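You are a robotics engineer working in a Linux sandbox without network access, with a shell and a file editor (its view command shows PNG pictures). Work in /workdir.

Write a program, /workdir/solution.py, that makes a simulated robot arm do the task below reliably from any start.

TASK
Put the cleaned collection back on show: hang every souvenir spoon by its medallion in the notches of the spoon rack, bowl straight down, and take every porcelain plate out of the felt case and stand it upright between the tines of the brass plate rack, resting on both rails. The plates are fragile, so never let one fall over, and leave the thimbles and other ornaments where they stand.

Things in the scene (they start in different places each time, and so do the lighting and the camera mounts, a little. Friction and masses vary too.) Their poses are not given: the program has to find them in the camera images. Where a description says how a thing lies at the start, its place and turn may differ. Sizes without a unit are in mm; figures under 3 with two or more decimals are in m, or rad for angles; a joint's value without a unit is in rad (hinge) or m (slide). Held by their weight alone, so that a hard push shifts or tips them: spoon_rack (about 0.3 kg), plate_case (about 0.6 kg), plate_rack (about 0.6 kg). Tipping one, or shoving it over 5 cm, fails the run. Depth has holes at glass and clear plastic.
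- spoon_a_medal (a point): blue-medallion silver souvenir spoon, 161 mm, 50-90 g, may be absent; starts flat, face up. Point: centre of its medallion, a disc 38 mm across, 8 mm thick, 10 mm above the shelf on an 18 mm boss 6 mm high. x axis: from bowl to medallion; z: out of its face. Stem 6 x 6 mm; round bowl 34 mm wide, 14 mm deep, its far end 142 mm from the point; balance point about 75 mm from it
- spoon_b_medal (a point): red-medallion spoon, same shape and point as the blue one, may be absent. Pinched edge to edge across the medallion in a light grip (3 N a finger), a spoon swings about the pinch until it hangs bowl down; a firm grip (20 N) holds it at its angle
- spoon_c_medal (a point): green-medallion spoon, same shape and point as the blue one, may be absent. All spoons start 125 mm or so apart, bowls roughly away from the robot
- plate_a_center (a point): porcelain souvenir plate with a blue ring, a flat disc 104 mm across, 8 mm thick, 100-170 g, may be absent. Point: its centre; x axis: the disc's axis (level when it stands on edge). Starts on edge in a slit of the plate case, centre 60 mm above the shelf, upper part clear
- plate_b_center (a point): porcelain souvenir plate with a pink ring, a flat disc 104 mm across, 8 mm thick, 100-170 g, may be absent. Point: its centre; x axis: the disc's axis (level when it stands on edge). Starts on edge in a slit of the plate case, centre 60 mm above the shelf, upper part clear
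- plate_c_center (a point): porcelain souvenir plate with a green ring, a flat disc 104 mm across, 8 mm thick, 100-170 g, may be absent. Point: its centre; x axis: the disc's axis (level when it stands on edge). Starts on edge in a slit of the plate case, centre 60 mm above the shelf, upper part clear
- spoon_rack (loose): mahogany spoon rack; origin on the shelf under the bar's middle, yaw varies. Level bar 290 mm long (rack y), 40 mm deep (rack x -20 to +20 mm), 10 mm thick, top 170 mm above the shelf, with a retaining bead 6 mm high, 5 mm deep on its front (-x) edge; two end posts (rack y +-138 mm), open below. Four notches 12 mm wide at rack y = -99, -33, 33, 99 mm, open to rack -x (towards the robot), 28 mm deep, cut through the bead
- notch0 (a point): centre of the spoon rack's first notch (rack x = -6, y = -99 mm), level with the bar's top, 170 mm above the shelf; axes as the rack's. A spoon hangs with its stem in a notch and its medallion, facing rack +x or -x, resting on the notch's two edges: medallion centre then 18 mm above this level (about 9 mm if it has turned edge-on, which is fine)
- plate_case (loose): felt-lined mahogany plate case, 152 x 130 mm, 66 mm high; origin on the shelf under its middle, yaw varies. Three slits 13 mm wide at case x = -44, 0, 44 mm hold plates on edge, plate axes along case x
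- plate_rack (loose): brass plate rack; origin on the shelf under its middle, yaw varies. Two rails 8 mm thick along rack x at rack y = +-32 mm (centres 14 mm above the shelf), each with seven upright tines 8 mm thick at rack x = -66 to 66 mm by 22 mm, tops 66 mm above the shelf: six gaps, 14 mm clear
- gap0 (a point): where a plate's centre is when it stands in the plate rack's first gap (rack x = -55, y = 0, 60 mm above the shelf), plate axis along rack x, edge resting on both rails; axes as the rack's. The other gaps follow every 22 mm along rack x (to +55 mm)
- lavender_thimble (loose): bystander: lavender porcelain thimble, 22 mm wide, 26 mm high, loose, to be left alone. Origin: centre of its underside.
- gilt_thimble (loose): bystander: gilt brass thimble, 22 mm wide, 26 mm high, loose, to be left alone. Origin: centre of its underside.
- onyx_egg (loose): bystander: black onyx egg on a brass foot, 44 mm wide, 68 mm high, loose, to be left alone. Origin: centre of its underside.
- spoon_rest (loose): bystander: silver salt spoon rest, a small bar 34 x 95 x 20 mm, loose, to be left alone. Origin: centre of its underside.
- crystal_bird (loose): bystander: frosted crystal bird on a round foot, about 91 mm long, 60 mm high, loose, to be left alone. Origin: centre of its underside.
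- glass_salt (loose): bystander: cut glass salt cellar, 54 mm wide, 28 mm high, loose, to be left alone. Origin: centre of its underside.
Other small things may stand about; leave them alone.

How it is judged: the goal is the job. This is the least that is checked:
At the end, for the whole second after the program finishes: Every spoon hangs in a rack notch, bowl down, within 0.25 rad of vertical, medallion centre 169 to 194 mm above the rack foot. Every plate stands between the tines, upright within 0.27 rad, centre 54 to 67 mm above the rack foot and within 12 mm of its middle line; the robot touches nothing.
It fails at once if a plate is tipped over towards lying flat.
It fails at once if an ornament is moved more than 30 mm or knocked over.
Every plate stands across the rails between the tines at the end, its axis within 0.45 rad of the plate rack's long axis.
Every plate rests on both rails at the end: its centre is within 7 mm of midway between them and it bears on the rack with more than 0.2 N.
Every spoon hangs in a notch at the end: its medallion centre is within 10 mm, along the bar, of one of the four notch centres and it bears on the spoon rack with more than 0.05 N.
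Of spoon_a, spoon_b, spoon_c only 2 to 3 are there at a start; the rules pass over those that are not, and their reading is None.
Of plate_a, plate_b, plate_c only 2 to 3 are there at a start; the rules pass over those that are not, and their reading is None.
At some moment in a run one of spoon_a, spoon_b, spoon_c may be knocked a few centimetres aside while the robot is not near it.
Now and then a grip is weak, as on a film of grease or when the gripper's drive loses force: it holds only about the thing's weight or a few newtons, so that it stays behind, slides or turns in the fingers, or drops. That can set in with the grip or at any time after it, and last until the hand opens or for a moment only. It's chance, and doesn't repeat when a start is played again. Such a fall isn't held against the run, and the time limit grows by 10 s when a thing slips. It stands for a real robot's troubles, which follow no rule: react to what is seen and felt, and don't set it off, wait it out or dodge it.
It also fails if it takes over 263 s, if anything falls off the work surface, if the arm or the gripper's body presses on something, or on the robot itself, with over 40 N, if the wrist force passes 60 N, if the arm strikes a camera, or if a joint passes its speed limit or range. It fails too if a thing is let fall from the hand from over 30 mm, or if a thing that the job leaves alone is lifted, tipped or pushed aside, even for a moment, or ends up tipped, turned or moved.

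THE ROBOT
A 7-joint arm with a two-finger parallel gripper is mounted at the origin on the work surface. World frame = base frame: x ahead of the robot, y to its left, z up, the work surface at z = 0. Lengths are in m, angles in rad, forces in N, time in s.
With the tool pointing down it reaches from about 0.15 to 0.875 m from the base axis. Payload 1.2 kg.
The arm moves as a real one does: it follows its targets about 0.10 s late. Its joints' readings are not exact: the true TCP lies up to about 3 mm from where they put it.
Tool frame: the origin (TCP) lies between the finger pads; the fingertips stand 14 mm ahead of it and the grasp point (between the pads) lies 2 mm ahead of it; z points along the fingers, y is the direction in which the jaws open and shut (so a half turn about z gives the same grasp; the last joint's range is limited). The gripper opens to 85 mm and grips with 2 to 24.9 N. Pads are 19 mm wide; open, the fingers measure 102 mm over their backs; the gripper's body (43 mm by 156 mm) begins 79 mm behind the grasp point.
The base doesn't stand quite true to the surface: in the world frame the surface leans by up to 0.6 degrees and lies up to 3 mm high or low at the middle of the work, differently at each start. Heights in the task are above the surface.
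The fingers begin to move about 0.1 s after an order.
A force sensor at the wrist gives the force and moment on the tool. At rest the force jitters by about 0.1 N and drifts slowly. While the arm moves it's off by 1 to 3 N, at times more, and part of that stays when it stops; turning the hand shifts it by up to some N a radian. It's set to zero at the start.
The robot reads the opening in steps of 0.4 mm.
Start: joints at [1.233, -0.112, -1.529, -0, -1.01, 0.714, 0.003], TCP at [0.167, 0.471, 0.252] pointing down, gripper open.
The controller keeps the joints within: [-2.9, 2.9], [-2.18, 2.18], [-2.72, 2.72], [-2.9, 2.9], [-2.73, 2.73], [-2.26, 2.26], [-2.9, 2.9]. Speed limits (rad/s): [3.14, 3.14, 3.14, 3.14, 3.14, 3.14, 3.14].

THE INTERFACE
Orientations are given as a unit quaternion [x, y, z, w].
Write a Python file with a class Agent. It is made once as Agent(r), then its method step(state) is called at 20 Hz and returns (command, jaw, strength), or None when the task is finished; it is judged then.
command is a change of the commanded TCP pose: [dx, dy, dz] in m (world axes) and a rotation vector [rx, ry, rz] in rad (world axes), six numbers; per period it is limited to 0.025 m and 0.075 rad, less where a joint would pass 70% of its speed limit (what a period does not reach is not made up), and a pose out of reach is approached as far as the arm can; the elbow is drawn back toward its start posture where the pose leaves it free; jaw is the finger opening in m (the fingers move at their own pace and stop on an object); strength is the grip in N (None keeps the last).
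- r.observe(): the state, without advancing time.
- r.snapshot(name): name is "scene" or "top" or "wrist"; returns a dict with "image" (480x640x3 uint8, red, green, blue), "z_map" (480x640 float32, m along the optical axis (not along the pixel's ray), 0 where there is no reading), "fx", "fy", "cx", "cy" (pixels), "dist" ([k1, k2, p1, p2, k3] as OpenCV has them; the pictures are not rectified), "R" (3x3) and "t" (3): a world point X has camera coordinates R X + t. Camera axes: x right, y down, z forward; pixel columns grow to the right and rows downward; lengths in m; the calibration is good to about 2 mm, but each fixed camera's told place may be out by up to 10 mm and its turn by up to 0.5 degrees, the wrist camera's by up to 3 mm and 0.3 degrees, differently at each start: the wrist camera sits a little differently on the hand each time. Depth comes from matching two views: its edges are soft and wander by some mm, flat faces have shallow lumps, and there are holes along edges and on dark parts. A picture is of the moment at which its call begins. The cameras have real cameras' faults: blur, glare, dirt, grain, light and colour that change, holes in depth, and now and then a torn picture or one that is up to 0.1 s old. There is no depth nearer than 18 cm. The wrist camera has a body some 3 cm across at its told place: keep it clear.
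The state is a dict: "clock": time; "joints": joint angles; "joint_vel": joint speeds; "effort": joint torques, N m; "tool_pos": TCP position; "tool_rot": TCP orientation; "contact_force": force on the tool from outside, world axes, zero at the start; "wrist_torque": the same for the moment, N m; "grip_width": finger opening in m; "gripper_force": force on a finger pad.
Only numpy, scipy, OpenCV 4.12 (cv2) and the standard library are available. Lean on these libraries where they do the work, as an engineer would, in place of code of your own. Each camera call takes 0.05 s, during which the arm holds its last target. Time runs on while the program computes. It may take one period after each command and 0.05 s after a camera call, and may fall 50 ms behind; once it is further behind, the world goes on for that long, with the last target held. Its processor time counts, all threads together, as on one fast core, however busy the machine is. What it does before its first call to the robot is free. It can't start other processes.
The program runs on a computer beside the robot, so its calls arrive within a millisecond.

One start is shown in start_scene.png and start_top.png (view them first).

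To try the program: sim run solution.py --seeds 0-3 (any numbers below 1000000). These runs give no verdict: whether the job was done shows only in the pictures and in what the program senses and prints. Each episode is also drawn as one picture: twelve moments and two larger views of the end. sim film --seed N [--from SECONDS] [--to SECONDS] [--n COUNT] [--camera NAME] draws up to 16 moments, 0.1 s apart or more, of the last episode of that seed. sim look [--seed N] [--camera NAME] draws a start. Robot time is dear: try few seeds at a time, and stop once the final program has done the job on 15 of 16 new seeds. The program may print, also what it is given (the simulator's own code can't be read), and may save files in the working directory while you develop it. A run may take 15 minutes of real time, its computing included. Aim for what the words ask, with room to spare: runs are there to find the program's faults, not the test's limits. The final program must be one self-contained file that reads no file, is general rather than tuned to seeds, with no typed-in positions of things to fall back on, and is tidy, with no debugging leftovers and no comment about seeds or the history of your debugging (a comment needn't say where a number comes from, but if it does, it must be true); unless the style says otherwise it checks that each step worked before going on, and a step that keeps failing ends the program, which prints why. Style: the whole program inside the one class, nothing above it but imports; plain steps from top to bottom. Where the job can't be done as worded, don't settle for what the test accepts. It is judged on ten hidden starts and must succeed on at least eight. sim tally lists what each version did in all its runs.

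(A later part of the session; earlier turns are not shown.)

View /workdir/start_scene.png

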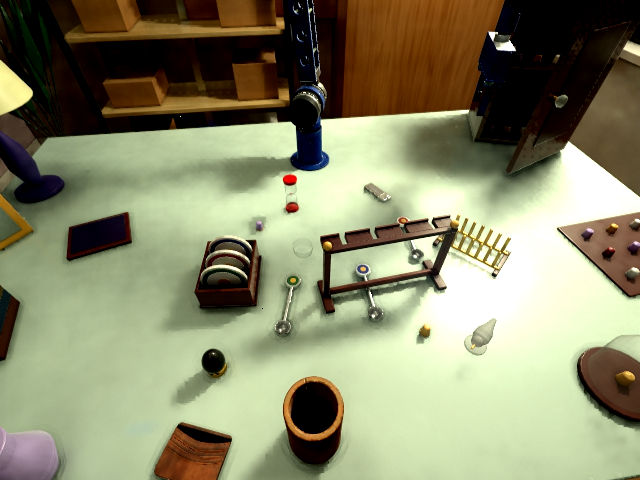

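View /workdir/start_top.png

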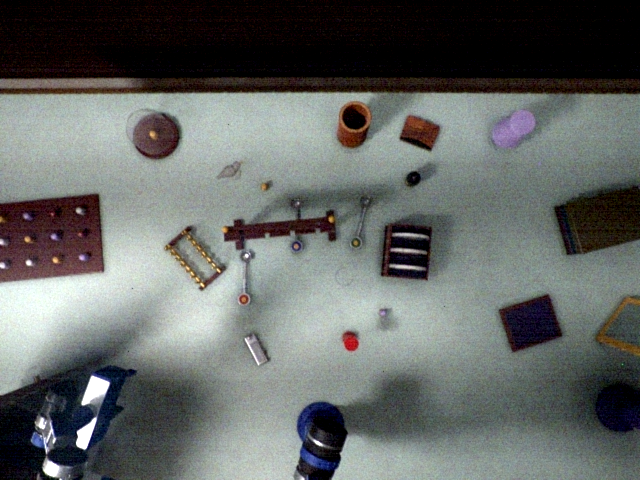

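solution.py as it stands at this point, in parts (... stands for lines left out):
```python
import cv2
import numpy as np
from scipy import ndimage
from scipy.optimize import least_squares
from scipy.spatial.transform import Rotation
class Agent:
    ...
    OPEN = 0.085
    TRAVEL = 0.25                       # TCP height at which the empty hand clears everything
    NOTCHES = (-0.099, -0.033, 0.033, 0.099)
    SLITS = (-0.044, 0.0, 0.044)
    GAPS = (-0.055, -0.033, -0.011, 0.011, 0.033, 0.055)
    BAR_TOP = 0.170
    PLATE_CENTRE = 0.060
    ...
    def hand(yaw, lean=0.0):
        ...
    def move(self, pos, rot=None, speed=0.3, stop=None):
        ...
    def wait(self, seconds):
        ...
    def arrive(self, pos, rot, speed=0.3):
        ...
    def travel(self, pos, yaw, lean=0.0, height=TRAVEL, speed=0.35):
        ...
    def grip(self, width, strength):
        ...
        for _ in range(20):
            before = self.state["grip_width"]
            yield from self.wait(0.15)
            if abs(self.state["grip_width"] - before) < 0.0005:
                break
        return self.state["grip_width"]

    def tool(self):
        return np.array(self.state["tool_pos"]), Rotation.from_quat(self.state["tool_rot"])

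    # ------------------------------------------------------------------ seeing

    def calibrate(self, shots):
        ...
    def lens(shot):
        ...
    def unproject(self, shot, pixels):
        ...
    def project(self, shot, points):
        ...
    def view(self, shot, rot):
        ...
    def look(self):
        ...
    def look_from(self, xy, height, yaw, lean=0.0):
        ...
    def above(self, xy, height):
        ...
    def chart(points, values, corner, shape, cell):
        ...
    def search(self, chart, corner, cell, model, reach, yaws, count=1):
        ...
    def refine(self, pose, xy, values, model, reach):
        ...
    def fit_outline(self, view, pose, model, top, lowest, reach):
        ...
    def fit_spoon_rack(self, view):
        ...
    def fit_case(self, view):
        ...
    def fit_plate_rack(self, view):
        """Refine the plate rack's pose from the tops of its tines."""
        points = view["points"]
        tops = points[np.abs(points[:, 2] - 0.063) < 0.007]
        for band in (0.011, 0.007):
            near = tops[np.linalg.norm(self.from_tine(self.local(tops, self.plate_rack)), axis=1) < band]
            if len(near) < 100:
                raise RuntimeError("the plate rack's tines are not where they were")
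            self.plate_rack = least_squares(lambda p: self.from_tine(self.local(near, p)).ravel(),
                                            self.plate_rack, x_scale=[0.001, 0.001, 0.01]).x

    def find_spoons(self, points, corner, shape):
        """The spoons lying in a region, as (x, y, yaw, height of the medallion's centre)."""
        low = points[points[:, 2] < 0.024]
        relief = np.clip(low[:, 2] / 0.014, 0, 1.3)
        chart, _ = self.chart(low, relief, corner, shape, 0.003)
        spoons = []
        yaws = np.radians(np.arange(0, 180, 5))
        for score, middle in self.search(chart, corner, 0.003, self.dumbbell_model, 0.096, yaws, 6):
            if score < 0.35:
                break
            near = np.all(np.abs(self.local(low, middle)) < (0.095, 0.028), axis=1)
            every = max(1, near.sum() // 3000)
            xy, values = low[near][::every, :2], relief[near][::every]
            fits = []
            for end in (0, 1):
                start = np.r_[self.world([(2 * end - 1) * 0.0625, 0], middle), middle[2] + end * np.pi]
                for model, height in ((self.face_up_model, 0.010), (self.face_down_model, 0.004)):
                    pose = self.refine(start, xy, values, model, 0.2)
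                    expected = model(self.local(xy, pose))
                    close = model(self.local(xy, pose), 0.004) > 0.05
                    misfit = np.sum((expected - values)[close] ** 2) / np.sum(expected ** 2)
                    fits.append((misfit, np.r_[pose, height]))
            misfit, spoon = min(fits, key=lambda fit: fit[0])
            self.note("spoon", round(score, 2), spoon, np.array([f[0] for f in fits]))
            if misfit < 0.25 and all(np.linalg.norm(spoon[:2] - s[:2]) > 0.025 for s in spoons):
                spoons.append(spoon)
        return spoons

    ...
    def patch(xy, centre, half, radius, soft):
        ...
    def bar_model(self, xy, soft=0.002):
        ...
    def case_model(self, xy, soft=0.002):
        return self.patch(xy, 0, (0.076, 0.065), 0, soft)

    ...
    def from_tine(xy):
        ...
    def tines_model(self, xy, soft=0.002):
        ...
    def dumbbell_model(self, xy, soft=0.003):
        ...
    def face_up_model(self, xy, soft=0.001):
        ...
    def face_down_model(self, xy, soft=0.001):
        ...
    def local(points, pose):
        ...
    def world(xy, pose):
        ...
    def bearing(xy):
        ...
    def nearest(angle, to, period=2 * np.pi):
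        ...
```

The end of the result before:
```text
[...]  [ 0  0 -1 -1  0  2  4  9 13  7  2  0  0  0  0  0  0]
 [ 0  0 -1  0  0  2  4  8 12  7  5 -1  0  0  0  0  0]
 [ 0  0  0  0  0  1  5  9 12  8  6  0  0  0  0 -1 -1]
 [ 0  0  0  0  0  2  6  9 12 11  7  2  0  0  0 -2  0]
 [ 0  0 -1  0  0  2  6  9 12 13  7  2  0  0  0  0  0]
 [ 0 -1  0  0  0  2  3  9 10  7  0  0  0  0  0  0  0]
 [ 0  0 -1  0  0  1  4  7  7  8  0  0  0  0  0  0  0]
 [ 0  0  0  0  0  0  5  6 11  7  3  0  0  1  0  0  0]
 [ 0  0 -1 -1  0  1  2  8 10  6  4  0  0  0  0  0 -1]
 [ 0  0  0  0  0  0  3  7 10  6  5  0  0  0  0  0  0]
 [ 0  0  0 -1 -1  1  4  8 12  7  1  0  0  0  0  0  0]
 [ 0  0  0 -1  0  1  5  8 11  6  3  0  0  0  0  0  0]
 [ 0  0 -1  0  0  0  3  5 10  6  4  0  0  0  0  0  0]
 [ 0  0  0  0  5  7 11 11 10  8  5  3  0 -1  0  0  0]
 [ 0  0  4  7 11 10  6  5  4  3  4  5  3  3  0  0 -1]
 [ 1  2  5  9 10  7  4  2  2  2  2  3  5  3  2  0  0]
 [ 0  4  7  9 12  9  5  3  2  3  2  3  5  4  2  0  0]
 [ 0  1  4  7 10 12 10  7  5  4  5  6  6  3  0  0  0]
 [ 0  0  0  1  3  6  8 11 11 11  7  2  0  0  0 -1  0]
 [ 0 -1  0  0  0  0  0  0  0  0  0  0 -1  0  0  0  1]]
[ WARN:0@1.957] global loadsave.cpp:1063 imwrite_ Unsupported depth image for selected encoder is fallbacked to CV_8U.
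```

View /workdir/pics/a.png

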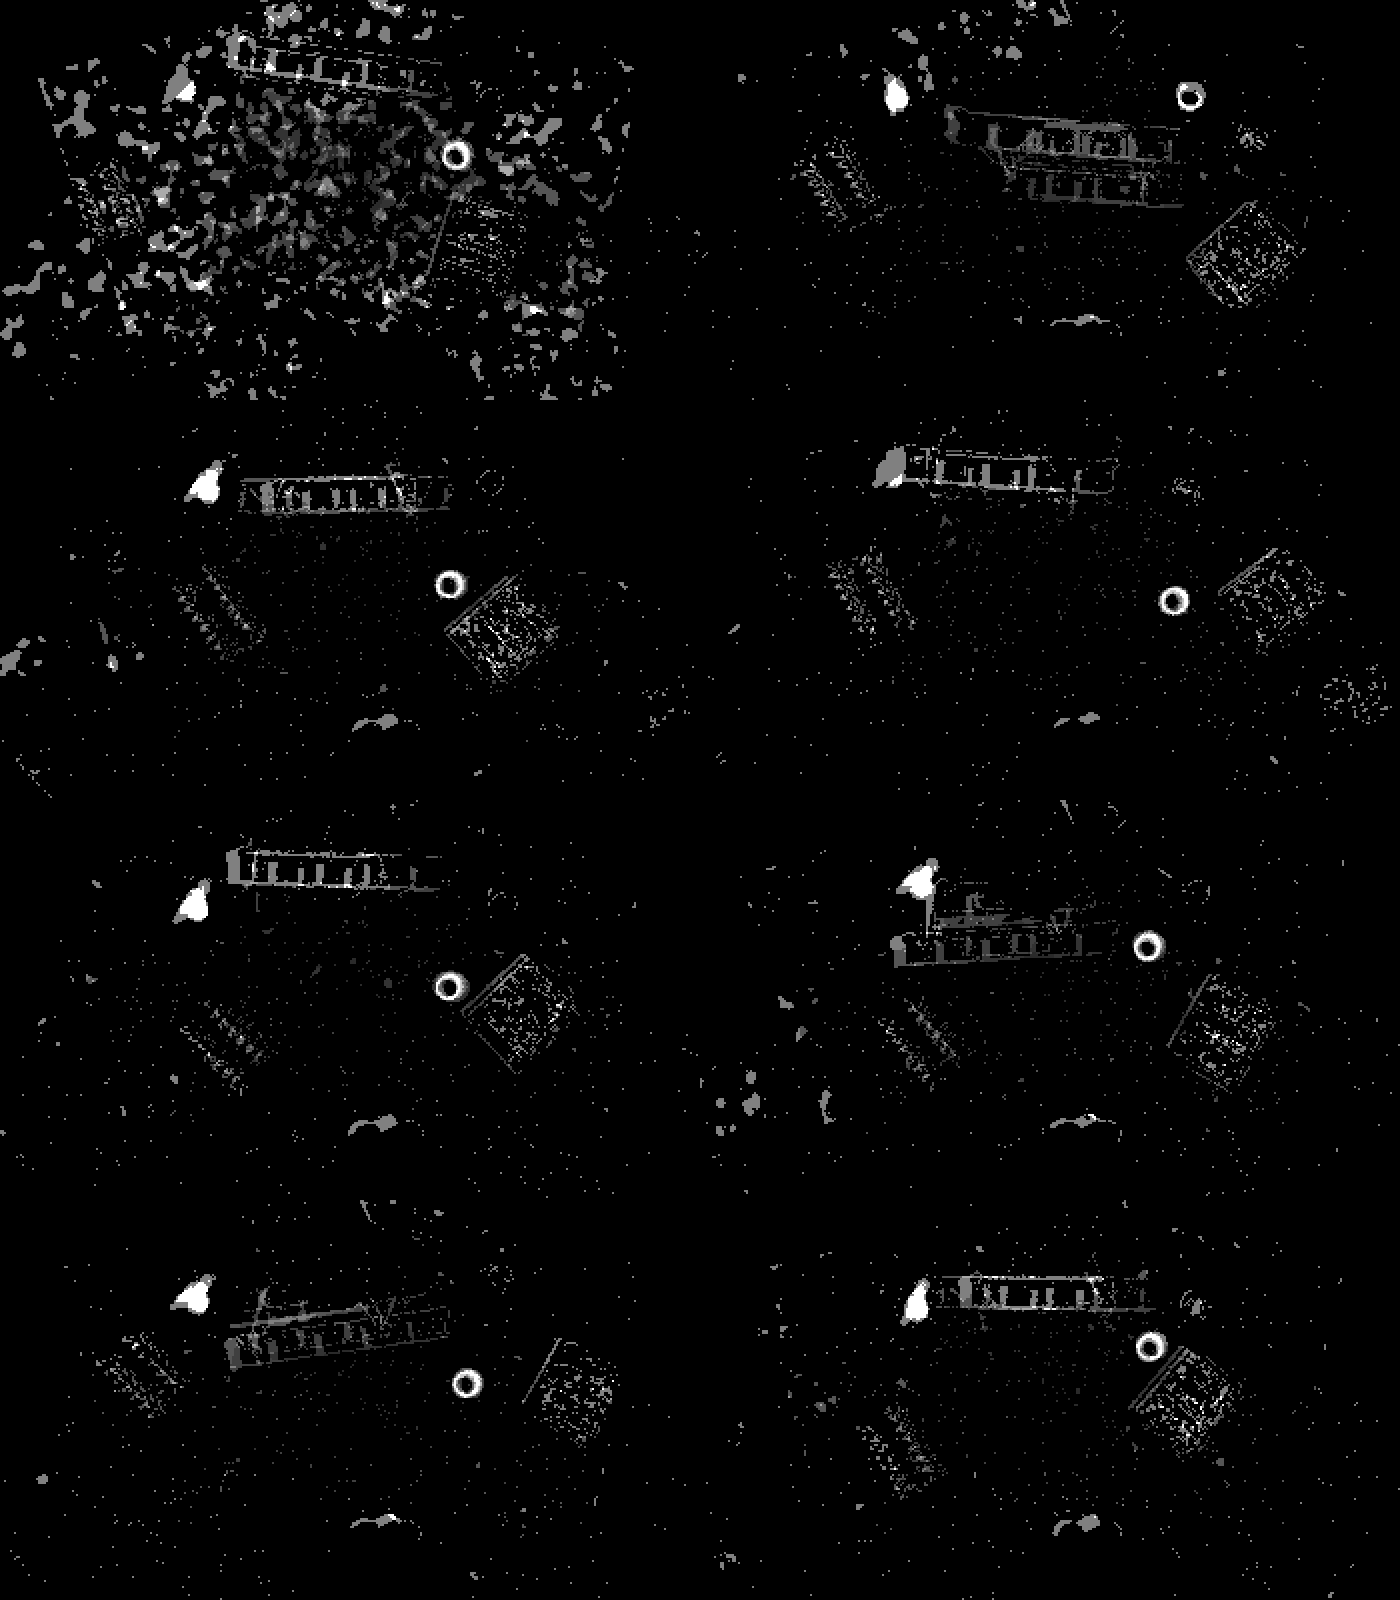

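```bash
cd /workdir; cat > job.txt <<'E'
    PLATE_GRIP = 0.029                  # from a held plate's centre back to the TCP
    SPOON_JAW, STEM_JAW, PLATE_JAW = 0.048, 0.018, 0.028
    LIGHT, FIRM = 3.0, 20.0
    ROOM = 0.004                        # least clearance that a planned motion should keep

    # Solids are rows of: centre, half sizes, radius added in x and y.
    SPOON = np.array([[0, 0, -0.003, 0, 0, 0.007, 0.019],
                      [0.06, 0, 0, 0.05, 0.003, 0.003, 0],
                      [0.125, 0, -0.003, 0, 0, 0.007, 0.017]])
    HELD_SPOON = np.array([[0, 0, 0.08, 0, 0, 0.075, 0.025]])
    HELD_PLATE = np.array([[0, 0, 0.04, 0.052, 0.004, 0.063, 0]])

    def __init__(self, r):
        self.r = r
        self.jaw, self.strength = self.OPEN, self.FIRM
        self.camera = None
        self.spoons, self.hung, self.stood = [], [], []
        self.job = self.run()

    def step(self, state):
        self.state = state
        try:
            return next(self.job), self.jaw, self.strength
        except StopIteration:
            print(f"Done: {len(self.stood)} plates stand and {len(self.hung)} spoons hang.")
        except RuntimeError as why:
            print(f"Stopped: {why}.")
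        return None

    # ------------------------------------------------------------------ the job

    def run(self):
        self.pos, self.rot = self.tool()
        yield from self.survey()
        yield from self.stand_plates()
        yield from self.hang_spoons()

    def survey(self):
        """Look the shelf over and find the racks, the case, the spoons and all that is in the way."""
        self.jaw = self.OPEN
        shots = []
        for radius, bearing in ((0.42, 0.75), (0.28, 0.25), (0.28, -0.3), (0.44, -0.6), (0.58, -0.2), (0.58, 0.3)):
            yield from self.travel([radius * np.cos(bearing), radius * np.sin(bearing), 0.37], bearing, 0.3)
            shots.append((self.r.snapshot("wrist"), self.rot))
        if self.camera is None:
            self.calibrate([shot for shot, _ in shots])
        points = np.vstack([self.view(*shot)["points"][::2] for shot in shots])

        corner, shape, cell = np.array([0.1, -0.7]), (200, 350), 0.004
        poses = []
        for name, model, low, high, reach in (("spoon rack", self.bar_model, 0.155, 0.21, 0.16),
                                              ("plate case", self.case_model, 0.04, 0.12, 0.11),
                                              ("plate rack", self.tines_model, 0.04, 0.075, 0.095)):
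            band = points[(points[:, 2] > low) & (points[:, 2] < high)]
            chart, _ = self.chart(band, np.ones(len(band)), corner, shape, cell)
            (score, pose), = self.search(chart, corner, cell, model, reach, np.radians(np.arange(-90, 90, 4)))
            self.note(name, score, pose)
            if score < 0.15:
                raise RuntimeError(f"the {name} is not to be seen")
            poses.append(pose)
        self.spoon_rack, self.case, self.plate_rack = poses
        bar = points[np.abs(points[:, 2] - 0.172) < 0.008]
        self.spoon_rack = self.refine(self.spoon_rack, bar[:, :2], np.ones(len(bar)), self.bar_model, (0.04, 0.16))

        self.spoons = self.find_spoons(points, corner, (267, 467))
        self.ornaments = self.find_ornaments(points, [shot for shot, _ in shots], corner, shape, cell)

    # ------------------------------------------------------------------ plates

    def stand_plates(self):
        """Move the plates, one by one, from the case to every other gap of the plate rack."""
        yield from self.check_plate_rack()
        gaps = max((self.GAPS[0::2], self.GAPS[1::2]), key=lambda row: min(
            self.plan_plate_reach(self.world([x, 0], self.plate_rack), self.plate_rack)[0] for x in row))
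        total, failures = None, 0
        while total is None or len(self.stood) < total:
            view = yield from self.look_from(self.case, self.TRAVEL, self.across(self.case))
            self.fit_case(view)
            plates = self.find_plates(view, self.case, self.SLITS, 0.016)
            total = total or len(plates)
            if not plates:
                raise RuntimeError("a plate is neither in the case nor in the rack")
            before = len(self.stood)
            if (yield from self.take_plate(next(iter(plates.values())))):
                yield from self.put_plate(next(x for x in gaps if x not in self.stood))
                yield from self.check_plate_rack()
            failures = 0 if len(self.stood) > before else failures + 1
            if failures == 3:
                raise RuntimeError("three tries in a row did not get a plate into the rack")

    def take_plate(self, xy):
        """Pinch a plate's faces and lift it clear of the case. Returns whether it came along."""
        yaw = self.across(self.case)
        _, lean = self.plan_plate_reach(xy, self.case)
        rot = self.hand(yaw, lean)
        grasp = self.above(xy, self.PLATE_CENTRE) - rot.apply([0, 0, self.PLATE_GRIP])
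        self.jaw = self.PLATE_JAW
        yield from self.travel(grasp + [0, 0, 0.05], yaw, lean)
        blocked = yield from self.press(grasp[2], 0.04)
        if not blocked:
            yield from self.grip(0.0, 6.0)
            yield from self.grip(0.0, self.FIRM)
        self.note("plate grasp", blocked, lean, self.state["grip_width"], self.state["contact_force"])
        yield from self.move(grasp + [0, 0, 0.09], speed=0.1)
        yield from self.wait(0.15)
        return self.holds(0.008)

    def put_plate(self, gap):
        """Carry the plate over a gap, feel it down onto the rails and let go."""
        yaw = self.across(self.plate_rack)
        xy = self.world([gap, 0], self.plate_rack)
        _, lean = self.plan_plate_reach(xy, self.plate_rack)
        rot = self.hand(yaw, lean)
        seat = np.r_[xy, self.plate_rack_foot + self.PLATE_CENTRE] - rot.apply([0, 0, self.PLATE_GRIP])
        over = seat + [0, 0, 0.085]
        yield from self.travel(over, yaw, lean, self.carry_height(over, rot, self.HELD_PLATE))
        for aside in (0, 0.003, -0.003):
            if not self.holds(0.008):
                self.note("PLATE LOST")
                return
            yield from self.arrive(over + rot.apply([0, aside, 0]), rot)
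            touched = yield from self.press(seat[2] + 0.008, 0.035)
            touched = touched or (yield from self.press(seat[2] - 0.008, 0.012))
            self.note("plate down", touched, lean, (self.pos[2] - seat[2]) * 1e3, self.state["contact_force"])
            if touched and self.pos[2] < seat[2] + 0.037:
                break
        else:
            raise RuntimeError("the plate does not go down between the tines")
        yield from self.let_go(self.PLATE_JAW)
        yield from self.move(over, speed=0.12)

    def check_plate_rack(self):
        """Measure the plate rack from close by and see which gaps hold a plate."""
        yaw = self.across(self.plate_rack)
        low = np.r_[self.plate_rack[:2] - self.hand(yaw).apply(self.camera)[:2], 0.19]
        free = self.clearance(self.hand_solids(self.OPEN), [(low, self.hand(yaw))], self.obstacles()) > 0.025
        view = yield from self.look_from(self.plate_rack, low[2] if free else self.TRAVEL, yaw)
        self.stood = list(self.find_plates(view, self.plate_rack, self.GAPS, 0.011))
        self.fit_plate_rack(view)
        self.plate_rack_foot = self.above(self.plate_rack, 0)[2]
        self.note("plate rack", self.plate_rack * 1e3, self.stood)

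    def across(self, pose):
        """The hand's yaw that puts the jaws along a pose's x axis."""
        return self.nearest(pose[2] + np.pi / 2, self.bearing(pose) - 1.0, np.pi)

    # ------------------------------------------------------------------ spoons

    def hang_spoons(self):
        """Hang the spoons, the freest first; one that cannot be lifted where it lies is slid clear."""
        total, tries = len(self.spoons), 0
        if total < 2:
            raise RuntimeError("fewer than two spoons are to be seen")
        while len(self.hung) < total:
            tries += 1
            if tries > 6:
                raise RuntimeError("six tries in a row did not get a spoon into the rack")
            if len(self.spoons) + len(self.hung) < total:
                yield from self.survey()
            if not self.spoons:
                raise RuntimeError("a spoon is neither flat on the shelf nor in a notch")
            spoon = max(self.spoons, key=lambda s: self.plan_lift(s, self.obstacles(s))[0])
            spoon = yield from self.look_at_spoon(spoon)
            if spoon is None:
                continue
            room, yaw = self.plan_lift(spoon, self.obstacles(spoon))
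            self.note("lift room", room, spoon)
            if room < self.ROOM:
                yield from self.slide_spoon(spoon)
            elif (yield from self.lift_spoon(spoon, yaw)):
                before = len(self.hung)
                yield from self.hang_spoon(min((y for y in self.NOTCHES if y not in self.hung), key=abs))
                yield from self.check_spoon_rack()
                if len(self.hung) > before:
                    tries = 0

    def look_at_spoon(self, spoon):
        """Find a spoon, and its neighbours, afresh. Returns None if it is no longer about there."""
        middle = self.world([0.06, 0], spoon)
        eye = self.local(middle, self.spoon_rack) - [0.06, 0]
        if abs(eye[0]) < 0.08 and abs(eye[1]) < 0.2:
            eye[0] = -0.12 if eye[0] < 0.02 else 0.08
        self.jaw = self.OPEN
        view = yield from self.look_from(self.world(eye, self.spoon_rack), self.TRAVEL, self.spoon_rack[2], 0.3)
        seen = self.find_spoons(view["points"], middle - 0.21, (140, 140))
        known = [s for s in self.spoons if s is not spoon]
        for other in known:
            seen = [s for s in seen if self.apart(s, other) > 0.012]
        found = min(seen, key=lambda s: self.apart(s, spoon), default=None)
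        for moved in seen:
            if moved is not found and known:
                known[int(np.argmin([self.apart(moved, other) for other in known]))] = moved
        self.spoons = known if found is None else known + [found]
        return found

    def apart(self, spoon, other):
        ends = [[0, 0], [0.125, 0]]
        return np.linalg.norm(self.world(ends, spoon) - self.world(ends, other), axis=1).mean()

    def reach_shelf(self, xy, yaw, lean, opening, gap):
        """Feel the open fingers down to the shelf at `xy` and back off by `gap`. Returns whether they got there."""
        rot = self.hand(yaw, lean)
        touch = self.above(xy, 0) + self.touching(yaw, lean)
        self.jaw = opening
        yield from self.travel(touch - rot.apply([0, 0, 0.05]), yaw, lean)
        yield from self.arrive(touch + [0, 0, 0.02 if lean == 0 else 0.007], rot, 0.1)
        blocked = lean == 0 and (yield from self.press(touch[2] + 0.006, 0.025))
        touched = not blocked and (yield from self.press(touch[2] - 0.006, 0.01))
        self.note("shelf", blocked, touched, (self.pos[2] - touch[2]) * 1e3)
        yield from self.move(self.pos + [0, 0, gap])
        if not touched:
            yield from self.move(touch - rot.apply([0, 0, 0.05]))
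        return touched

    def slide_spoon(self, spoon):
        """Take a spoon firmly and slide it to where there is room to lift it."""
        along, yaw, lean, goal = self.plan_slide(spoon)
        self.note("slide", along, yaw, lean, goal)
        opening, width = (self.STEM_JAW, 0.006) if along else (self.SPOON_JAW, 0.038)
        start, end = self.world([along, 0], spoon), self.world([along, 0], goal)
        if not (yield from self.reach_shelf(start, yaw, lean, opening, 0.001)):
            return
        yield from self.grip(0.0, 10.0)
        if self.holds(width):
            down = self.pos + self.above(end, 0) - self.above(start, 0)
            yield from self.move(self.pos + [0, 0, 0.002])
            yield from self.arrive(down + [0, 0, 0.002], self.hand(yaw + goal[2] - spoon[2], lean), 0.1)
            yield from self.press(down[2], 0.01)
            self.spoons = [goal if s is spoon else s for s in self.spoons]
        yield from self.let_go(opening)
        yield from self.move(self.pos - self.rot.apply([0, 0, 0.05]), speed=0.12)

    def lift_spoon(self, spoon, yaw):
        """Pinch the medallion lightly and rise, so that the spoon swings bowl down. Returns whether it came along."""
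        gap = max(spoon[3] - 0.007, 0.0003)
        if not (yield from self.reach_shelf(spoon[:2], yaw, 0, self.SPOON_JAW, gap)):
            return False
        self.pinch = np.array([0, 0, 0.014 + gap - spoon[3]])
        yield from self.grip(0.0, self.LIGHT)
        self.note("pinch", self.state["grip_width"], self.state["gripper_force"])
        yield from self.move(self.pos + [0, 0, 0.15], speed=0.1, stop=lambda: not self.holds(0.038))
        if not self.holds(0.038):
            self.note("SPOON STAYED", self.pos, self.state["grip_width"])
            yield from self.let_go(self.SPOON_JAW)
            return False
        self.spoons = [s for s in self.spoons if s is not spoon]
        return True

    def hang_spoon(self, notch):
        """Measure the notch and the held spoon in one view, pass the stem into the notch and set the medallion down."""
        yaw = self.spoon_rack[2]
        front = self.above(self.world([-0.065, notch], self.spoon_rack), 0.24)
        self.strength = self.FIRM
        yield from self.travel(front, yaw, height=self.carry_height(front, self.hand(yaw), self.HELD_SPOON))
        if not self.holds(0.038):
            self.note("SPOON LOST")
            return
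        view = self.look()
        self.fit_spoon_rack(view)
        bar_top = self.measure_bar_top(view, notch)
        hang = self.measure_hang(view)
        self.note("hang", hang, self.spoon_rack * 1e3, bar_top, self.above(self.spoon_rack, 0.17)[2])
        rot = self.hand(self.spoon_rack[2])
        rot = Rotation.align_vectors([[0, 0, -1]], [rot.apply(hang)])[0] * rot

        def medallion_at(x, height):
            return np.r_[self.world([x, notch], self.spoon_rack), bar_top + height] - rot.apply(self.pinch)

        yield from self.arrive(medallion_at(-0.04, 0.034), rot, 0.1)
        self.strength = self.LIGHT
        yield from self.arrive(medallion_at(-0.005, 0.034), rot, 0.04)
        self.r.snapshot("wrist"); self.r.snapshot("scene")
        seat = medallion_at(-0.005, 0.018)
        touched = yield from self.press(seat[2] - 0.003, 0.012, 1.2)
        self.note("seated", touched, (self.pos[2] - seat[2]) * 1e3, self.state["grip_width"])
        yield from self.let_go(0.044)
        yield from self.move(self.pos + [0, 0, 0.04], speed=0.08)

    def check_spoon_rack(self):
        """See which notches hold a medallion."""
        self.jaw = self.OPEN
        view = yield from self.look_from(self.spoon_rack, 0.3, self.spoon_rack[2])
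        self.fit_spoon_rack(view)
        points = view["points"]
        tops = self.local(points[np.abs(points[:, 2] - 0.2) < 0.012], self.spoon_rack)
        counts = [np.all(np.abs(tops - [-0.005, y]) < 0.018, axis=1).sum() for y in self.NOTCHES]
        self.hung = [y for y, count in zip(self.NOTCHES, counts) if count > 60]
        self.note("spoon rack", self.spoon_rack * 1e3, counts)

    # ------------------------------------------------------------------ planning

    def plan_plate_reach(self, xy, holder):
        """The least lean about a plate's axis that keeps the hand well off the spoon rack, as (room, lean)."""
        options = []
        for lean in (0, 0.25, -0.25, 0.5, -0.5):
            rot = self.hand(self.across(holder), lean)
            grasp = np.r_[xy, self.PLATE_CENTRE] - rot.apply([0, 0, self.PLATE_GRIP])
            path = [(grasp + [0, 0, up], rot) for up in (0, 0.04, 0.08, 0.12)]
            room = self.clearance(self.hand_solids(self.PLATE_JAW), path, self.spoon_rack_points())
            options.append((min(room, 0.01), lean))
        return max(options, key=lambda option: option[0])

    def carry_height(self, goal, rot, load):
        """The lowest TCP height at which the hand and its load pass everything on the way to `goal`."""
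        turn = (rot * self.rot.inv()).as_rotvec()
        solids, obstacles = np.vstack([self.hand_solids(0.04), load]), self.obstacles()
        for height in np.arange(goal[2], 0.4, 0.02):
            path = [(np.r_[(self.pos + share * (goal - self.pos))[:2], height],
                     Rotation.from_rotvec(share * turn) * self.rot) for share in np.linspace(0, 1, 40)]
            if self.clearance(solids, path, obstacles) > 0.012:
                break
        self.note("carry", height)
        return height

    def hand_yaws(self, spoon):
        """The yaws, within the last joint's range, that put the jaws across a spoon."""
        bearing = self.bearing(spoon)
        yaws = (self.nearest(spoon[2], bearing), self.nearest(spoon[2] + np.pi, bearing))
        return sorted((yaw for yaw in yaws if abs(yaw - bearing) < 2.3), key=lambda yaw: abs(yaw - bearing))

    @staticmethod
    def touching(yaw, lean):
        """Where the TCP is, from a spot on the shelf, when the fingertips touch down around that spot."""
        back = 0.008 * np.sin(lean)
        return np.array([-back * np.cos(yaw), -back * np.sin(yaw), 0.014 * np.cos(lean) + 0.0095 * abs(np.sin(lean))])

    def plan_lift(self, spoon, obstacles):
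        """The clearance for pinching a spoon from straight above and lifting it, as (room, hand yaw)."""
        rises = (0, 0.015, 0.035, 0.06, 0.09, 0.12, 0.14, 0.2)
        swing = [(np.r_[spoon[:2], 0.01 + up], Rotation.from_euler("ZY", [spoon[2], np.arcsin(min(up / 0.135, 1))]))
                 for up in rises]
        taller = obstacles[obstacles[:, 2] > 0.02]
        swing_room = self.clearance(self.SPOON, swing, taller) + self.ROOM / 2
        options = []
        for yaw in self.hand_yaws(spoon):
            path = [(np.r_[spoon[:2], 0.014 + up], self.hand(yaw)) for up in rises]
            room = self.clearance(self.hand_solids(self.SPOON_JAW), path, obstacles)
            options.append((min(room, swing_room, 0.015), yaw))
        return max(options, key=lambda option: option[0])

    def plan_slide(self, spoon):
        """Choose a hold on a hemmed-in spoon and a place for it: (how far down the stem, yaw, lean, new pose)."""
        obstacles = self.obstacles(spoon)

        def room_for(hold, pose, backs):
            along, yaw, lean = hold
            yaw += pose[2] - spoon[2]
            rot = self.hand(yaw, lean)
            touch = np.r_[self.world([along, 0], pose), 0] + self.touching(yaw, lean)
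            path = [(touch - rot.apply([0, 0, back]) + [0, 0, up], rot) for back, up in backs]
            return self.clearance(self.hand_solids(self.STEM_JAW if along else self.SPOON_JAW), path, obstacles)

        way_in = [(0, 0), (0.025, 0)] + [(0.05, up) for up in np.arange(0, 0.2, 0.03)]
        holds = [(along, yaw, lean) for lean in (0, 0.3, -0.3, 0.55, -0.55, 0.8, 1.0)
                 for along in (0.07, 0.04, 0.092, 0) for yaw in self.hand_yaws(spoon)]
        holds = [(min(room_for(hold, spoon, way_in), 2 * self.ROOM), hold) for hold in holds]
        holds = sorted((item for item in holds if item[0] > 0), key=lambda item: -item[0])[:4]
        steps = (0, 0.02, -0.02, 0.045, -0.045, 0.075, -0.075, 0.11, -0.11, 0.15, -0.15, 0.19, -0.19)
        shifts = [np.array([dx, dy, turn, 0]) for dx in steps for dy in steps for turn in (0, 0.35, -0.35)]
        best_room, best = 0.0, None
        for shift in sorted(shifts, key=lambda s: np.hypot(s[0], s[1]) + 0.08 * abs(s[2])):
            goal = spoon + shift
            if not 0.28 < np.hypot(*goal[:2]) < 0.75:
                continue
            poses = [spoon + share * shift for share in np.linspace(0, 1, 4 + int(np.hypot(*shift[:2]) / 0.02))]
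            flat = [(np.r_[pose[:2], 0.012], Rotation.from_euler("Z", pose[2])) for pose in poses]
            least = min(self.clearance(self.SPOON, flat[:1], obstacles) - 0.0005, 2 * self.ROOM)
            if self.clearance(self.SPOON, flat[1:], obstacles) < least or self.plan_lift(goal, obstacles)[0] < 0.012:
                continue
            for room, hold in holds:
                room = min(room, room_for(hold, goal, way_in), *(room_for(hold, pose, way_in[:1]) for pose in poses))
                if room > best_room:
                    best_room, best = room, (*hold, goal)
                if best_room >= min(self.ROOM, holds[0][0]):
                    return best
        if best is None:
            raise RuntimeError("a spoon lies where the hand cannot get at it without pushing something")
        return best

    def hand_solids(self, opening):
        """The fingers, and with a margin the gripper's body, the wrist and the camera, in the tool's axes."""
        fingers = [[0, side * (opening / 2 + half), z, 0.01, half, length, 0] for side in (1, -1)
                   for half, z, length in ((0.0045, 0.001, 0.013), (0.007, -0.018, 0.006), (0.009, -0.047, 0.023))]
        return np.array(fingers + [[0, 0, -0.115, 0.028, 0.084, 0.05, 0],
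                                   [0, 0, -0.25, 0, 0, 0.09, 0.045],
                                   [*self.camera, 0.025, 0.025, 0.025, 0]])

    @staticmethod
    def clearance(solids, path, points):
        """The least distance, up to 3 cm, from `points` to solids put at each (position, rotation) of `path`."""
        extent = solids[:, 3:6] + solids[:, 6:] + 0.03
        low, high = (solids[:, :3] - extent).min(axis=0), (solids[:, :3] + extent).max(axis=0)
        least = 0.03
        for pos, rot in path:
            near = (points - pos) @ rot.as_matrix()
            near = near[np.all((near > low) & (near < high), axis=1)]
            beyond = np.maximum(np.abs(near[:, None] - solids[:, :3]) - solids[:, 3:6], 0)
            sideways = np.maximum(np.hypot(beyond[..., 0], beyond[..., 1]) - solids[:, 6], 0)
            least = np.hypot(sideways, beyond[..., 2]).min(initial=least)
            if least == 0:
                break
        return least

    def obstacles(self, but=None):
        """Points on everything known to be on the shelf, leaving out the spoon `but`."""
        parts = [self.ornaments, self.spoon_rack_points()]
        parts += [self.block(self.plate_rack, (x, 0, 0.09), (0.008, 0.045, 0.022)) for x in self.stood]
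        turn = np.linspace(0, 2 * np.pi, 24, endpoint=False)
        circle = np.c_[np.cos(turn), np.sin(turn)]
        outline = np.vstack([0.019 * circle, 0.017 * circle + [0.125, 0]])
        for spoon in self.spoons:
            if spoon is not but:
                parts.append(np.c_[self.world(outline, spoon), np.full(len(outline), 0.012)])
                parts.append(self.block(spoon, (0.06, 0, 0.012), (0.06, 0.003, 0)))
        return np.vstack(parts)

    def spoon_rack_points(self):
        blocks = [((0, 0, 0.168), (0.02, 0.145, 0.008)), ((0.013, 0, 0.028), (0.006, 0.13, 0.003))]
        for y in (-0.138, 0.138):
            blocks += [((0.012, y, 0.094), (0.008, 0.008, 0.094)), ((0.012, y, 0.012), (0.045, 0.01, 0))]
        blocks += [((-0.005, y, 0.127), (0.008, 0.019, 0.081)) for y in self.hung]
        return np.vstack([self.block(self.spoon_rack, *block) for block in blocks])

    def block(self, pose, centre, half):
        """Points through a box given in a pose's axes."""
        axes = [np.linspace(c - h, c + h, 1 + int(np.ceil(h / 0.004))) for c, h in zip(centre, half)]
        grid = np.stack(np.meshgrid(*axes), axis=-1).reshape(-1, 3)
        return np.c_[self.world(grid, pose), grid[:, 2]]
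E
cat > build.py <<'E'
c=open('core.txt').read().replace('\n    # JOB\n',open('job.txt').read())
def rep(a,b):
    global c
    assert a in c,a
    c=c.replace(a,b)
rep('-0.0105','-0.0095')
rep('(0.076, 0.065)','(0.076, 0.06)')
rep('''    def tool(self):''','''    def let_go(self, opening):
        """Open the fingers slowly."""
        self.strength = self.LIGHT
        for width in np.arange(self.state["grip_width"], opening, 0.0015):
            self.jaw = width
            yield np.zeros(6)
        yield from self.grip(opening, self.FIRM)

    def holds(self, width):
        return abs(self.state["grip_width"] - width) < 0.003

    def press(self, floor, speed, force=2.5):
        """Go straight down, to the height `floor` at most, until something pushes back. Returns whether it did."""
        forces = [self.state["contact_force"][2]]
        waited = 0
        while waited < 4:
            drop = np.clip(self.pos[2] - floor, 0, speed * 0.05 * min(1, len(forces) / 3))
            waited += drop < 1e-6
            self.pos = self.pos - [0, 0, drop]
            yield np.array([0, 0, -drop, 0, 0, 0])
            forces.append(self.state["contact_force"][2])
            if forces[-1] > np.median(forces[-30:-1]) + force:
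                back = self.state["tool_pos"][2] - self.pos[2]
                self.pos = self.pos + [0, 0, back]
                yield np.array([0, 0, back, 0, 0, 0])
                return True
        return False

    def tool(self):''')
rep('''        for band in (0.011, 0.007):
''','''        along = self.local(tops, self.plate_rack)[:, :1]
        tops = tops[np.all(np.abs(along - self.stood) > 0.022, axis=1)]
        if len(self.stood) > 1:
            return
        for band in (0.011, 0.007):
''')
rep('''    def find_spoons(''','''    def find_plates(self, view, holder, places, spread):
        """The plates standing at `places` along a holder's x axis, as {place: world xy of the centre}."""
        points = view["points"]
        rims = points[np.abs(points[:, 2] - 0.104) < 0.016]
        xy = self.local(rims, holder)
        plates = {}
        for x in places:
            mine = np.all(np.abs(xy - [x, 0]) < (spread, 0.06), axis=1)
            if mine.sum() > 150:
                y = np.percentile(xy[mine, 1], [2, 98]).mean()
                self.note("plate", x, mine.sum(), np.array([np.median(xy[mine, 0]) - x, y, np.percentile(rims[mine, 2], 95)]) * 1e3)
                plates[x] = self.world([x, np.clip(y, -0.003, 0.003)], holder)
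        return plates

    def measure_bar_top(self, view, notch):
        """The world height of the bar's top beside a notch."""
        points = view["points"]
        beside = np.all(np.abs(self.local(points, self.spoon_rack) - [0.003, notch]) < (0.012, 0.028), axis=1)
        heights = points[beside & (np.abs(points[:, 2] - self.BAR_TOP) < 0.008), 2]
        if len(heights) < 100:
            raise RuntimeError("the spoon rack's bar is not where it was")
        return self.above(self.world([0, notch], self.spoon_rack), np.median(heights))[2]

    def measure_hang(self, view):
        """The direction, in the tool's axes, in which the held spoon hangs from the pinch."""
        points = view["points"]
        points = points[(points[:, 2] > 0.075) & (self.local(points, self.spoon_rack)[:, 0] < -0.028)]
        points = points + np.outer(points[:, :2] @ self.plane[:2] + self.plane[2], [0, 0, 1])
        arms = self.rot.inv().apply(points - self.pos) - self.pinch
        stem = arms[(np.abs(arms[:, 2] - 0.075) < 0.025) & np.all(np.abs(arms[:, :2]) < (0.05, 0.02), axis=1)]
        self.note("stem pts", len(stem))
        if len(stem) < 50:
            return np.array([0, 0, 1.0])
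        stem[:, 0] += 0.003
        return np.median(stem / np.linalg.norm(stem, axis=1, keepdims=True), axis=0)

    def find_ornaments(self, points, shots, corner, shape, cell):
        """Points on all that stands on the shelf, apart from the spoons and their rack."""
        x, y = np.abs(self.local(points, self.spoon_rack) - [0.015, 0]).T
        rack = (y < 0.16) & ((x < 0.025) | ((x < 0.065) & ((points[:, 2] > 0.072) | (y > 0.12))))
        points = points[~rack]
        for spoon in self.spoons:
            own = self.face_up_model(self.local(points, spoon), 0.004) > 0.07
            points = points[~own | (points[:, 2] > 0.019)]
        raised = points[:, 2] > 0.008
        share, _ = self.chart(points, raised, corner, shape, cell)
        heights, _ = self.chart(points[raised], points[raised, 2], corner, shape, cell)
        solid = ndimage.binary_opening(share > 0.6, np.ones((2, 2)))
        heights = ndimage.maximum_filter(heights * solid, 3) * solid

        # Glass has no depth: it is where most views have a hole at the same spot.
        cells = np.moveaxis(np.indices(shape), 0, -1).reshape(-1, 2) * cell + corner
        spots = np.c_[cells, np.full(len(cells), 0.014)]
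        hidden = ndimage.maximum_filter(self.fingers, (9, 41))
        holes, views = np.zeros(len(spots)), np.zeros(len(spots))
        for shot in shots:
            u, v = np.clip(self.project(shot, spots), 0, (639, 479)).round().astype(int).T
            depth = shot["z_map"][v, u]
            in_view = (u % 639 > 0) & (v % 479 > 0) & ~hidden[v, u]
            holes += in_view & (depth == 0)
            views += in_view & ((depth == 0) | (depth > spots @ shot["R"][2] + shot["t"][2] - 0.03))
        glass = (holes >= np.maximum(0.6 * views, 2)).reshape(shape) & ~solid
        labels, _ = ndimage.label(ndimage.binary_opening(glass, np.ones((2, 2))))
        for label in 1 + np.flatnonzero(np.bincount(labels.ravel())[1:] > 40):
            blob = labels == label
            thick = ndimage.binary_erosion(blob, np.ones((6, 6))).any()
            heights[blob] = 0.06 if thick else 0.028        # the bird, or the salt cellar's rim

        heights = heights.ravel()
        tops = np.c_[cells, heights][heights > 0]
        return np.vstack([tops, np.minimum(tops, [np.inf, np.inf, 0.01])[tops[:, 2] > 0.014]])

    def find_spoons(''')
rep('''            if score < 0.35:''','''            if score < 0.4:''')
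rep('''            if misfit < 0.25 and all(np.linalg.norm(spoon[:2] - s[:2]) > 0.025 for s in spoons):
                spoons.append(spoon)
        return spoons''','''            axis = np.rint((self.world(np.outer(np.linspace(-0.015, 0.14, 30), [1, 0]), spoon) - corner) / 0.003)
            if misfit < 0.4 and ndimage.map_coordinates(seen * 1.0, axis.T, order=0).mean() > 0.55:
                matches.append((misfit, spoon))
        spoons = []
        for _, spoon in sorted(matches, key=lambda match: match[0]):
            if all(np.linalg.norm(spoon[:2] - other[:2]) > 0.025 for other in spoons):
                spoons.append(spoon)
        return spoons''')
rep('''        chart, _ = self.chart(low, relief, corner, shape, 0.003)
        spoons = []''','''        chart, seen = self.chart(low, relief, corner, shape, 0.003)
        matches = []''')
rep('''            self.note("spoon", round''','''            if misfit < 0.45: self.note("spoon", round''')
open('solution.py','w').write(c)
E
python3 build.py; cat > t.sh <<'E'
cat solution.py dbg.txt > dev.py; sim run dev.py --seeds $1
E
rm d/run_*; time sh t.sh 2,7
```

```text
seed 2: ran (157.35 s, 2.9 s of it while the program computed)
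  peaks (forces smoothed over 0.04 s; joint_speed as a share of its limit): {'wrist_N': 6.13, 'joint_speed': 0.44}
  printed:
    key 22670
    [13.2] spoon rack 0.8136 [ 0.684  0.1   -0.105]
    [13.2] plate case 0.8263 [ 0.54  -0.352 -0.663]
    [13.2] plate rack 0.3279 [0.476 0.436 0.663]
    [13.2] spoon 0.75 [ 0.412 -0.076  6.177  0.01 ] [0.549 0.553 0.225 0.563]
    [13.2] spoon 0.68 [ 0.464 -0.014  0.487  0.01 ] [0.198 0.567 0.54  0.562]
    [13.2] spoon 0.43 [ 0.464 -0.014  5.55   0.01 ] [0.853 0.621 0.372 0.65 ]
    [18.5] plate rack [477.833 436.405 694.387] []
    [24.5] plate -0.044 1997 [  1.227  -2.25  111.708]
    [24.5] plate 0.0 1664 [ -0.28   -2.03  111.826]
    [24.5] plate 0.044 2186 [ -1.4    -1.934 111.66 ]
    [31.3] plate grasp False 0 0.0079 [-0.538 -0.053  0.755]
    [32.8] carry 0.2369
    [41.7] plate down True 0 -0.1231 [-0.14  -0.831  1.773]
    [47.4] plate -0.055 3839 [  0.937  -0.361 111.43 ]
    [47.4] plate rack [477.396 436.159 693.198] [-0.055]
    [53.5] plate 0.0 1630 [ -0.345  -2.004 111.711]
    [53.5] plate 0.044 2193 [ -1.619  -1.941 111.698]
    [60.3] plate grasp False 0 0.0079 [-0.616  0.099  1.224]
    [61.9] carry 0.2368
    [71.0] plate down True 0 -0.2528 [-1.131  0.123  1.698]
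    [76.2] plate -0.055 3836 [  1.282  -0.579 111.461]
    [76.2] plate -0.011 2620 [ -1.533  -0.436 111.612]
    [76.2] plate rack [477.396 436.159 693.198] [-0.055, -0.011]
    [82.3] plate 0.044 2171 [ -1.342  -1.308 111.716]
    [89.2] plate grasp False 0 0.0079 [-0.185  0.281  1.268]
    [90.7] carry 0.2369
    [100.2] plate down True 0 -0.3285 [-0.839 -0.887  3.139]
    [107.2] plate -0.055 3819 [  1.227  -0.347 111.338]
    [107.2] plate -0.011 2570 [ -1.565  -0.783 111.634]
    [107.2] plate 0.033 3296 [ -3.265  -0.581 111.661]
    [107.2] plate rack [477.396 436.159 693.198] [-0.055, -0.011, 0.033]
    [110.2] spoon 0.59 [0.432 0.035 0.289 0.01 ] [0.092 0.529 0.519 0.508]
    [110.2] spoon 0.59 [ 0.412 -0.076  6.163  0.01 ] [0.531 0.518 0.116 0.534]
    [110.2] spoon 0.53 [ 0.543 -0.093  0.475  0.004] [0.602 0.413 0.429 0.441]
    [110.2] lift room 0.015 [0.432 0.035 0.289 0.01 ]
    [118.0] shelf False True -0.3204
    [118.6] pinch 0.0376 3.0
    [120.8] carry 0.2389
    [122.8] stem pts 347
    [122.8] hang [-0.075 -0.01   0.997] [683.804 100.537 -84.643] 0.1698 0.1704
    [127.3] seated True -0.8419 0.0376
    [130.2] spoon rack [683.682 100.569 -84.045] [0, 1264, 0, 0]
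    [132.4] spoon 0.61 [ 0.413 -0.075  6.171  0.01 ] [0.523 0.496 0.087 0.512]
    [132.4] lift room 0.015 [ 0.413 -0.075  6.171  0.01 ]
    [139.9] shelf False True -0.2227
    [140.5] pinch 0.0376 3.0
    [142.8] carry 0.239
    [145.9] stem pts 389
    [145.9] hang [-0.083 -0.006  0.996] [683.823 100.88  -85.854] 0.1703 0.1707
    [152.5] seated True -0.251 0.0376
    [155.8] spoon rack [683.589 100.968 -85.058] [0, 1279, 1234, 0]
    Done: 3 plates stand and 2 spoons hang.
seed 7: ran (133.05 s, 2.15 s of it while the program computed)
  peaks (forces smoothed over 0.04 s; joint_speed as a share of its limit): {'wrist_N': 4.47, 'joint_speed': 0.44}
  printed:
    key 48890
    [15.0] spoon rack 0.8019 [ 0.704  0.124 -0.035]
    [15.0] plate case 0.935 [ 0.396 -0.356 -0.663]
    [15.0] plate rack 0.4208 [0.48  0.392 0.454]
    [15.0] spoon 0.74 [0.506 0.059 0.012 0.01 ] [0.25  0.609 0.614 0.582]
    [15.0] spoon 0.72 [ 0.464 -0.16   0.27   0.01 ] [0.239 0.574 0.599 0.551]
    [20.8] plate rack [480.517 392.773 459.833] []
    [26.6] plate -0.044 1916 [  1.732   0.157 111.685]
    [26.6] plate 0.0 1696 [  0.687  -1.406 111.598]
    [26.6] plate 0.044 2202 [ -1.176  -0.26  111.51 ]
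    [32.2] plate grasp False 0 0.0079 [-0.706 -0.446 -0.073]
    [33.8] carry 0.2382
    [43.0] plate down True 0 -0.4414 [-0.659 -1.112  2.147]
    [50.2] plate -0.055 3802 [  1.875  -0.639 111.438]
    [50.2] plate rack [480.111 392.593 460.828] [-0.055]
    [55.5] plate 0.0 1740 [  0.669  -1.187 111.626]
    [55.5] plate 0.044 2280 [ -1.133   0.015 111.48 ]
    [63.0] plate grasp False 0 0.0079 [-0.701 -0.586 -0.102]
    [64.5] carry 0.2382
    [76.5] plate down True 0 1.1596 [-0.754 -1.115  2.654]
    [81.6] plate -0.055 3914 [  2.157  -0.781 111.438]
    [81.6] plate -0.011 2704 [ -0.723  -0.73  111.692]
    [81.6] plate rack [480.111 392.593 460.828] [-0.055, -0.011]
    [86.9] plate 0.044 2240 [ -1.05   -0.153 111.545]
    [93.0] plate grasp False 0 0.0079 [-0.769 -0.55  -0.001]
    [94.5] carry 0.2382
    [104.2] plate down True 0 -0.6263 [-1.233 -0.211  1.636]
    [110.9] plate -0.055 3596 [  2.511  -0.711 111.468]
    [110.9] plate -0.011 2633 [ -0.638  -0.706 111.74 ]
    [110.9] plate 0.033 2855 [ -2.293  -4.037 111.653]
    [110.9] plate rack [480.111 392.593 460.828] [-0.055, -0.011, 0.033]
    [116.0] spoon 0.61 [ 0.418 -0.188  0.315  0.01 ] [0.104 0.496 0.48  0.445]
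    [116.0] spoon 0.44 [0.506 0.06  0.032 0.01 ] [0.196 0.586 0.605 0.572]
    [116.0] lift room 0.015 [ 0.418 -0.188  0.315  0.01 ]
    [123.2] shelf False True 0.2665
    [123.7] pinch 0.0376 3.0001
    [126.0] carry 0.2403
    [128.9] stem pts 422
    [128.9] hang [-0.158 -0.015  0.987] [704.732 126.25  -10.036] 0.1719 0.1725
    Stopped: the arm does not reach [0.666 0.094 0.213].
seed 2 drawn, picture: /workdir/pics/film_28_2.png
seed 7 drawn, picture: /workdir/pics/film_28_7.png
2 run

real	2m43.791s
user	0m0.023s
sys	0m0.010s
```

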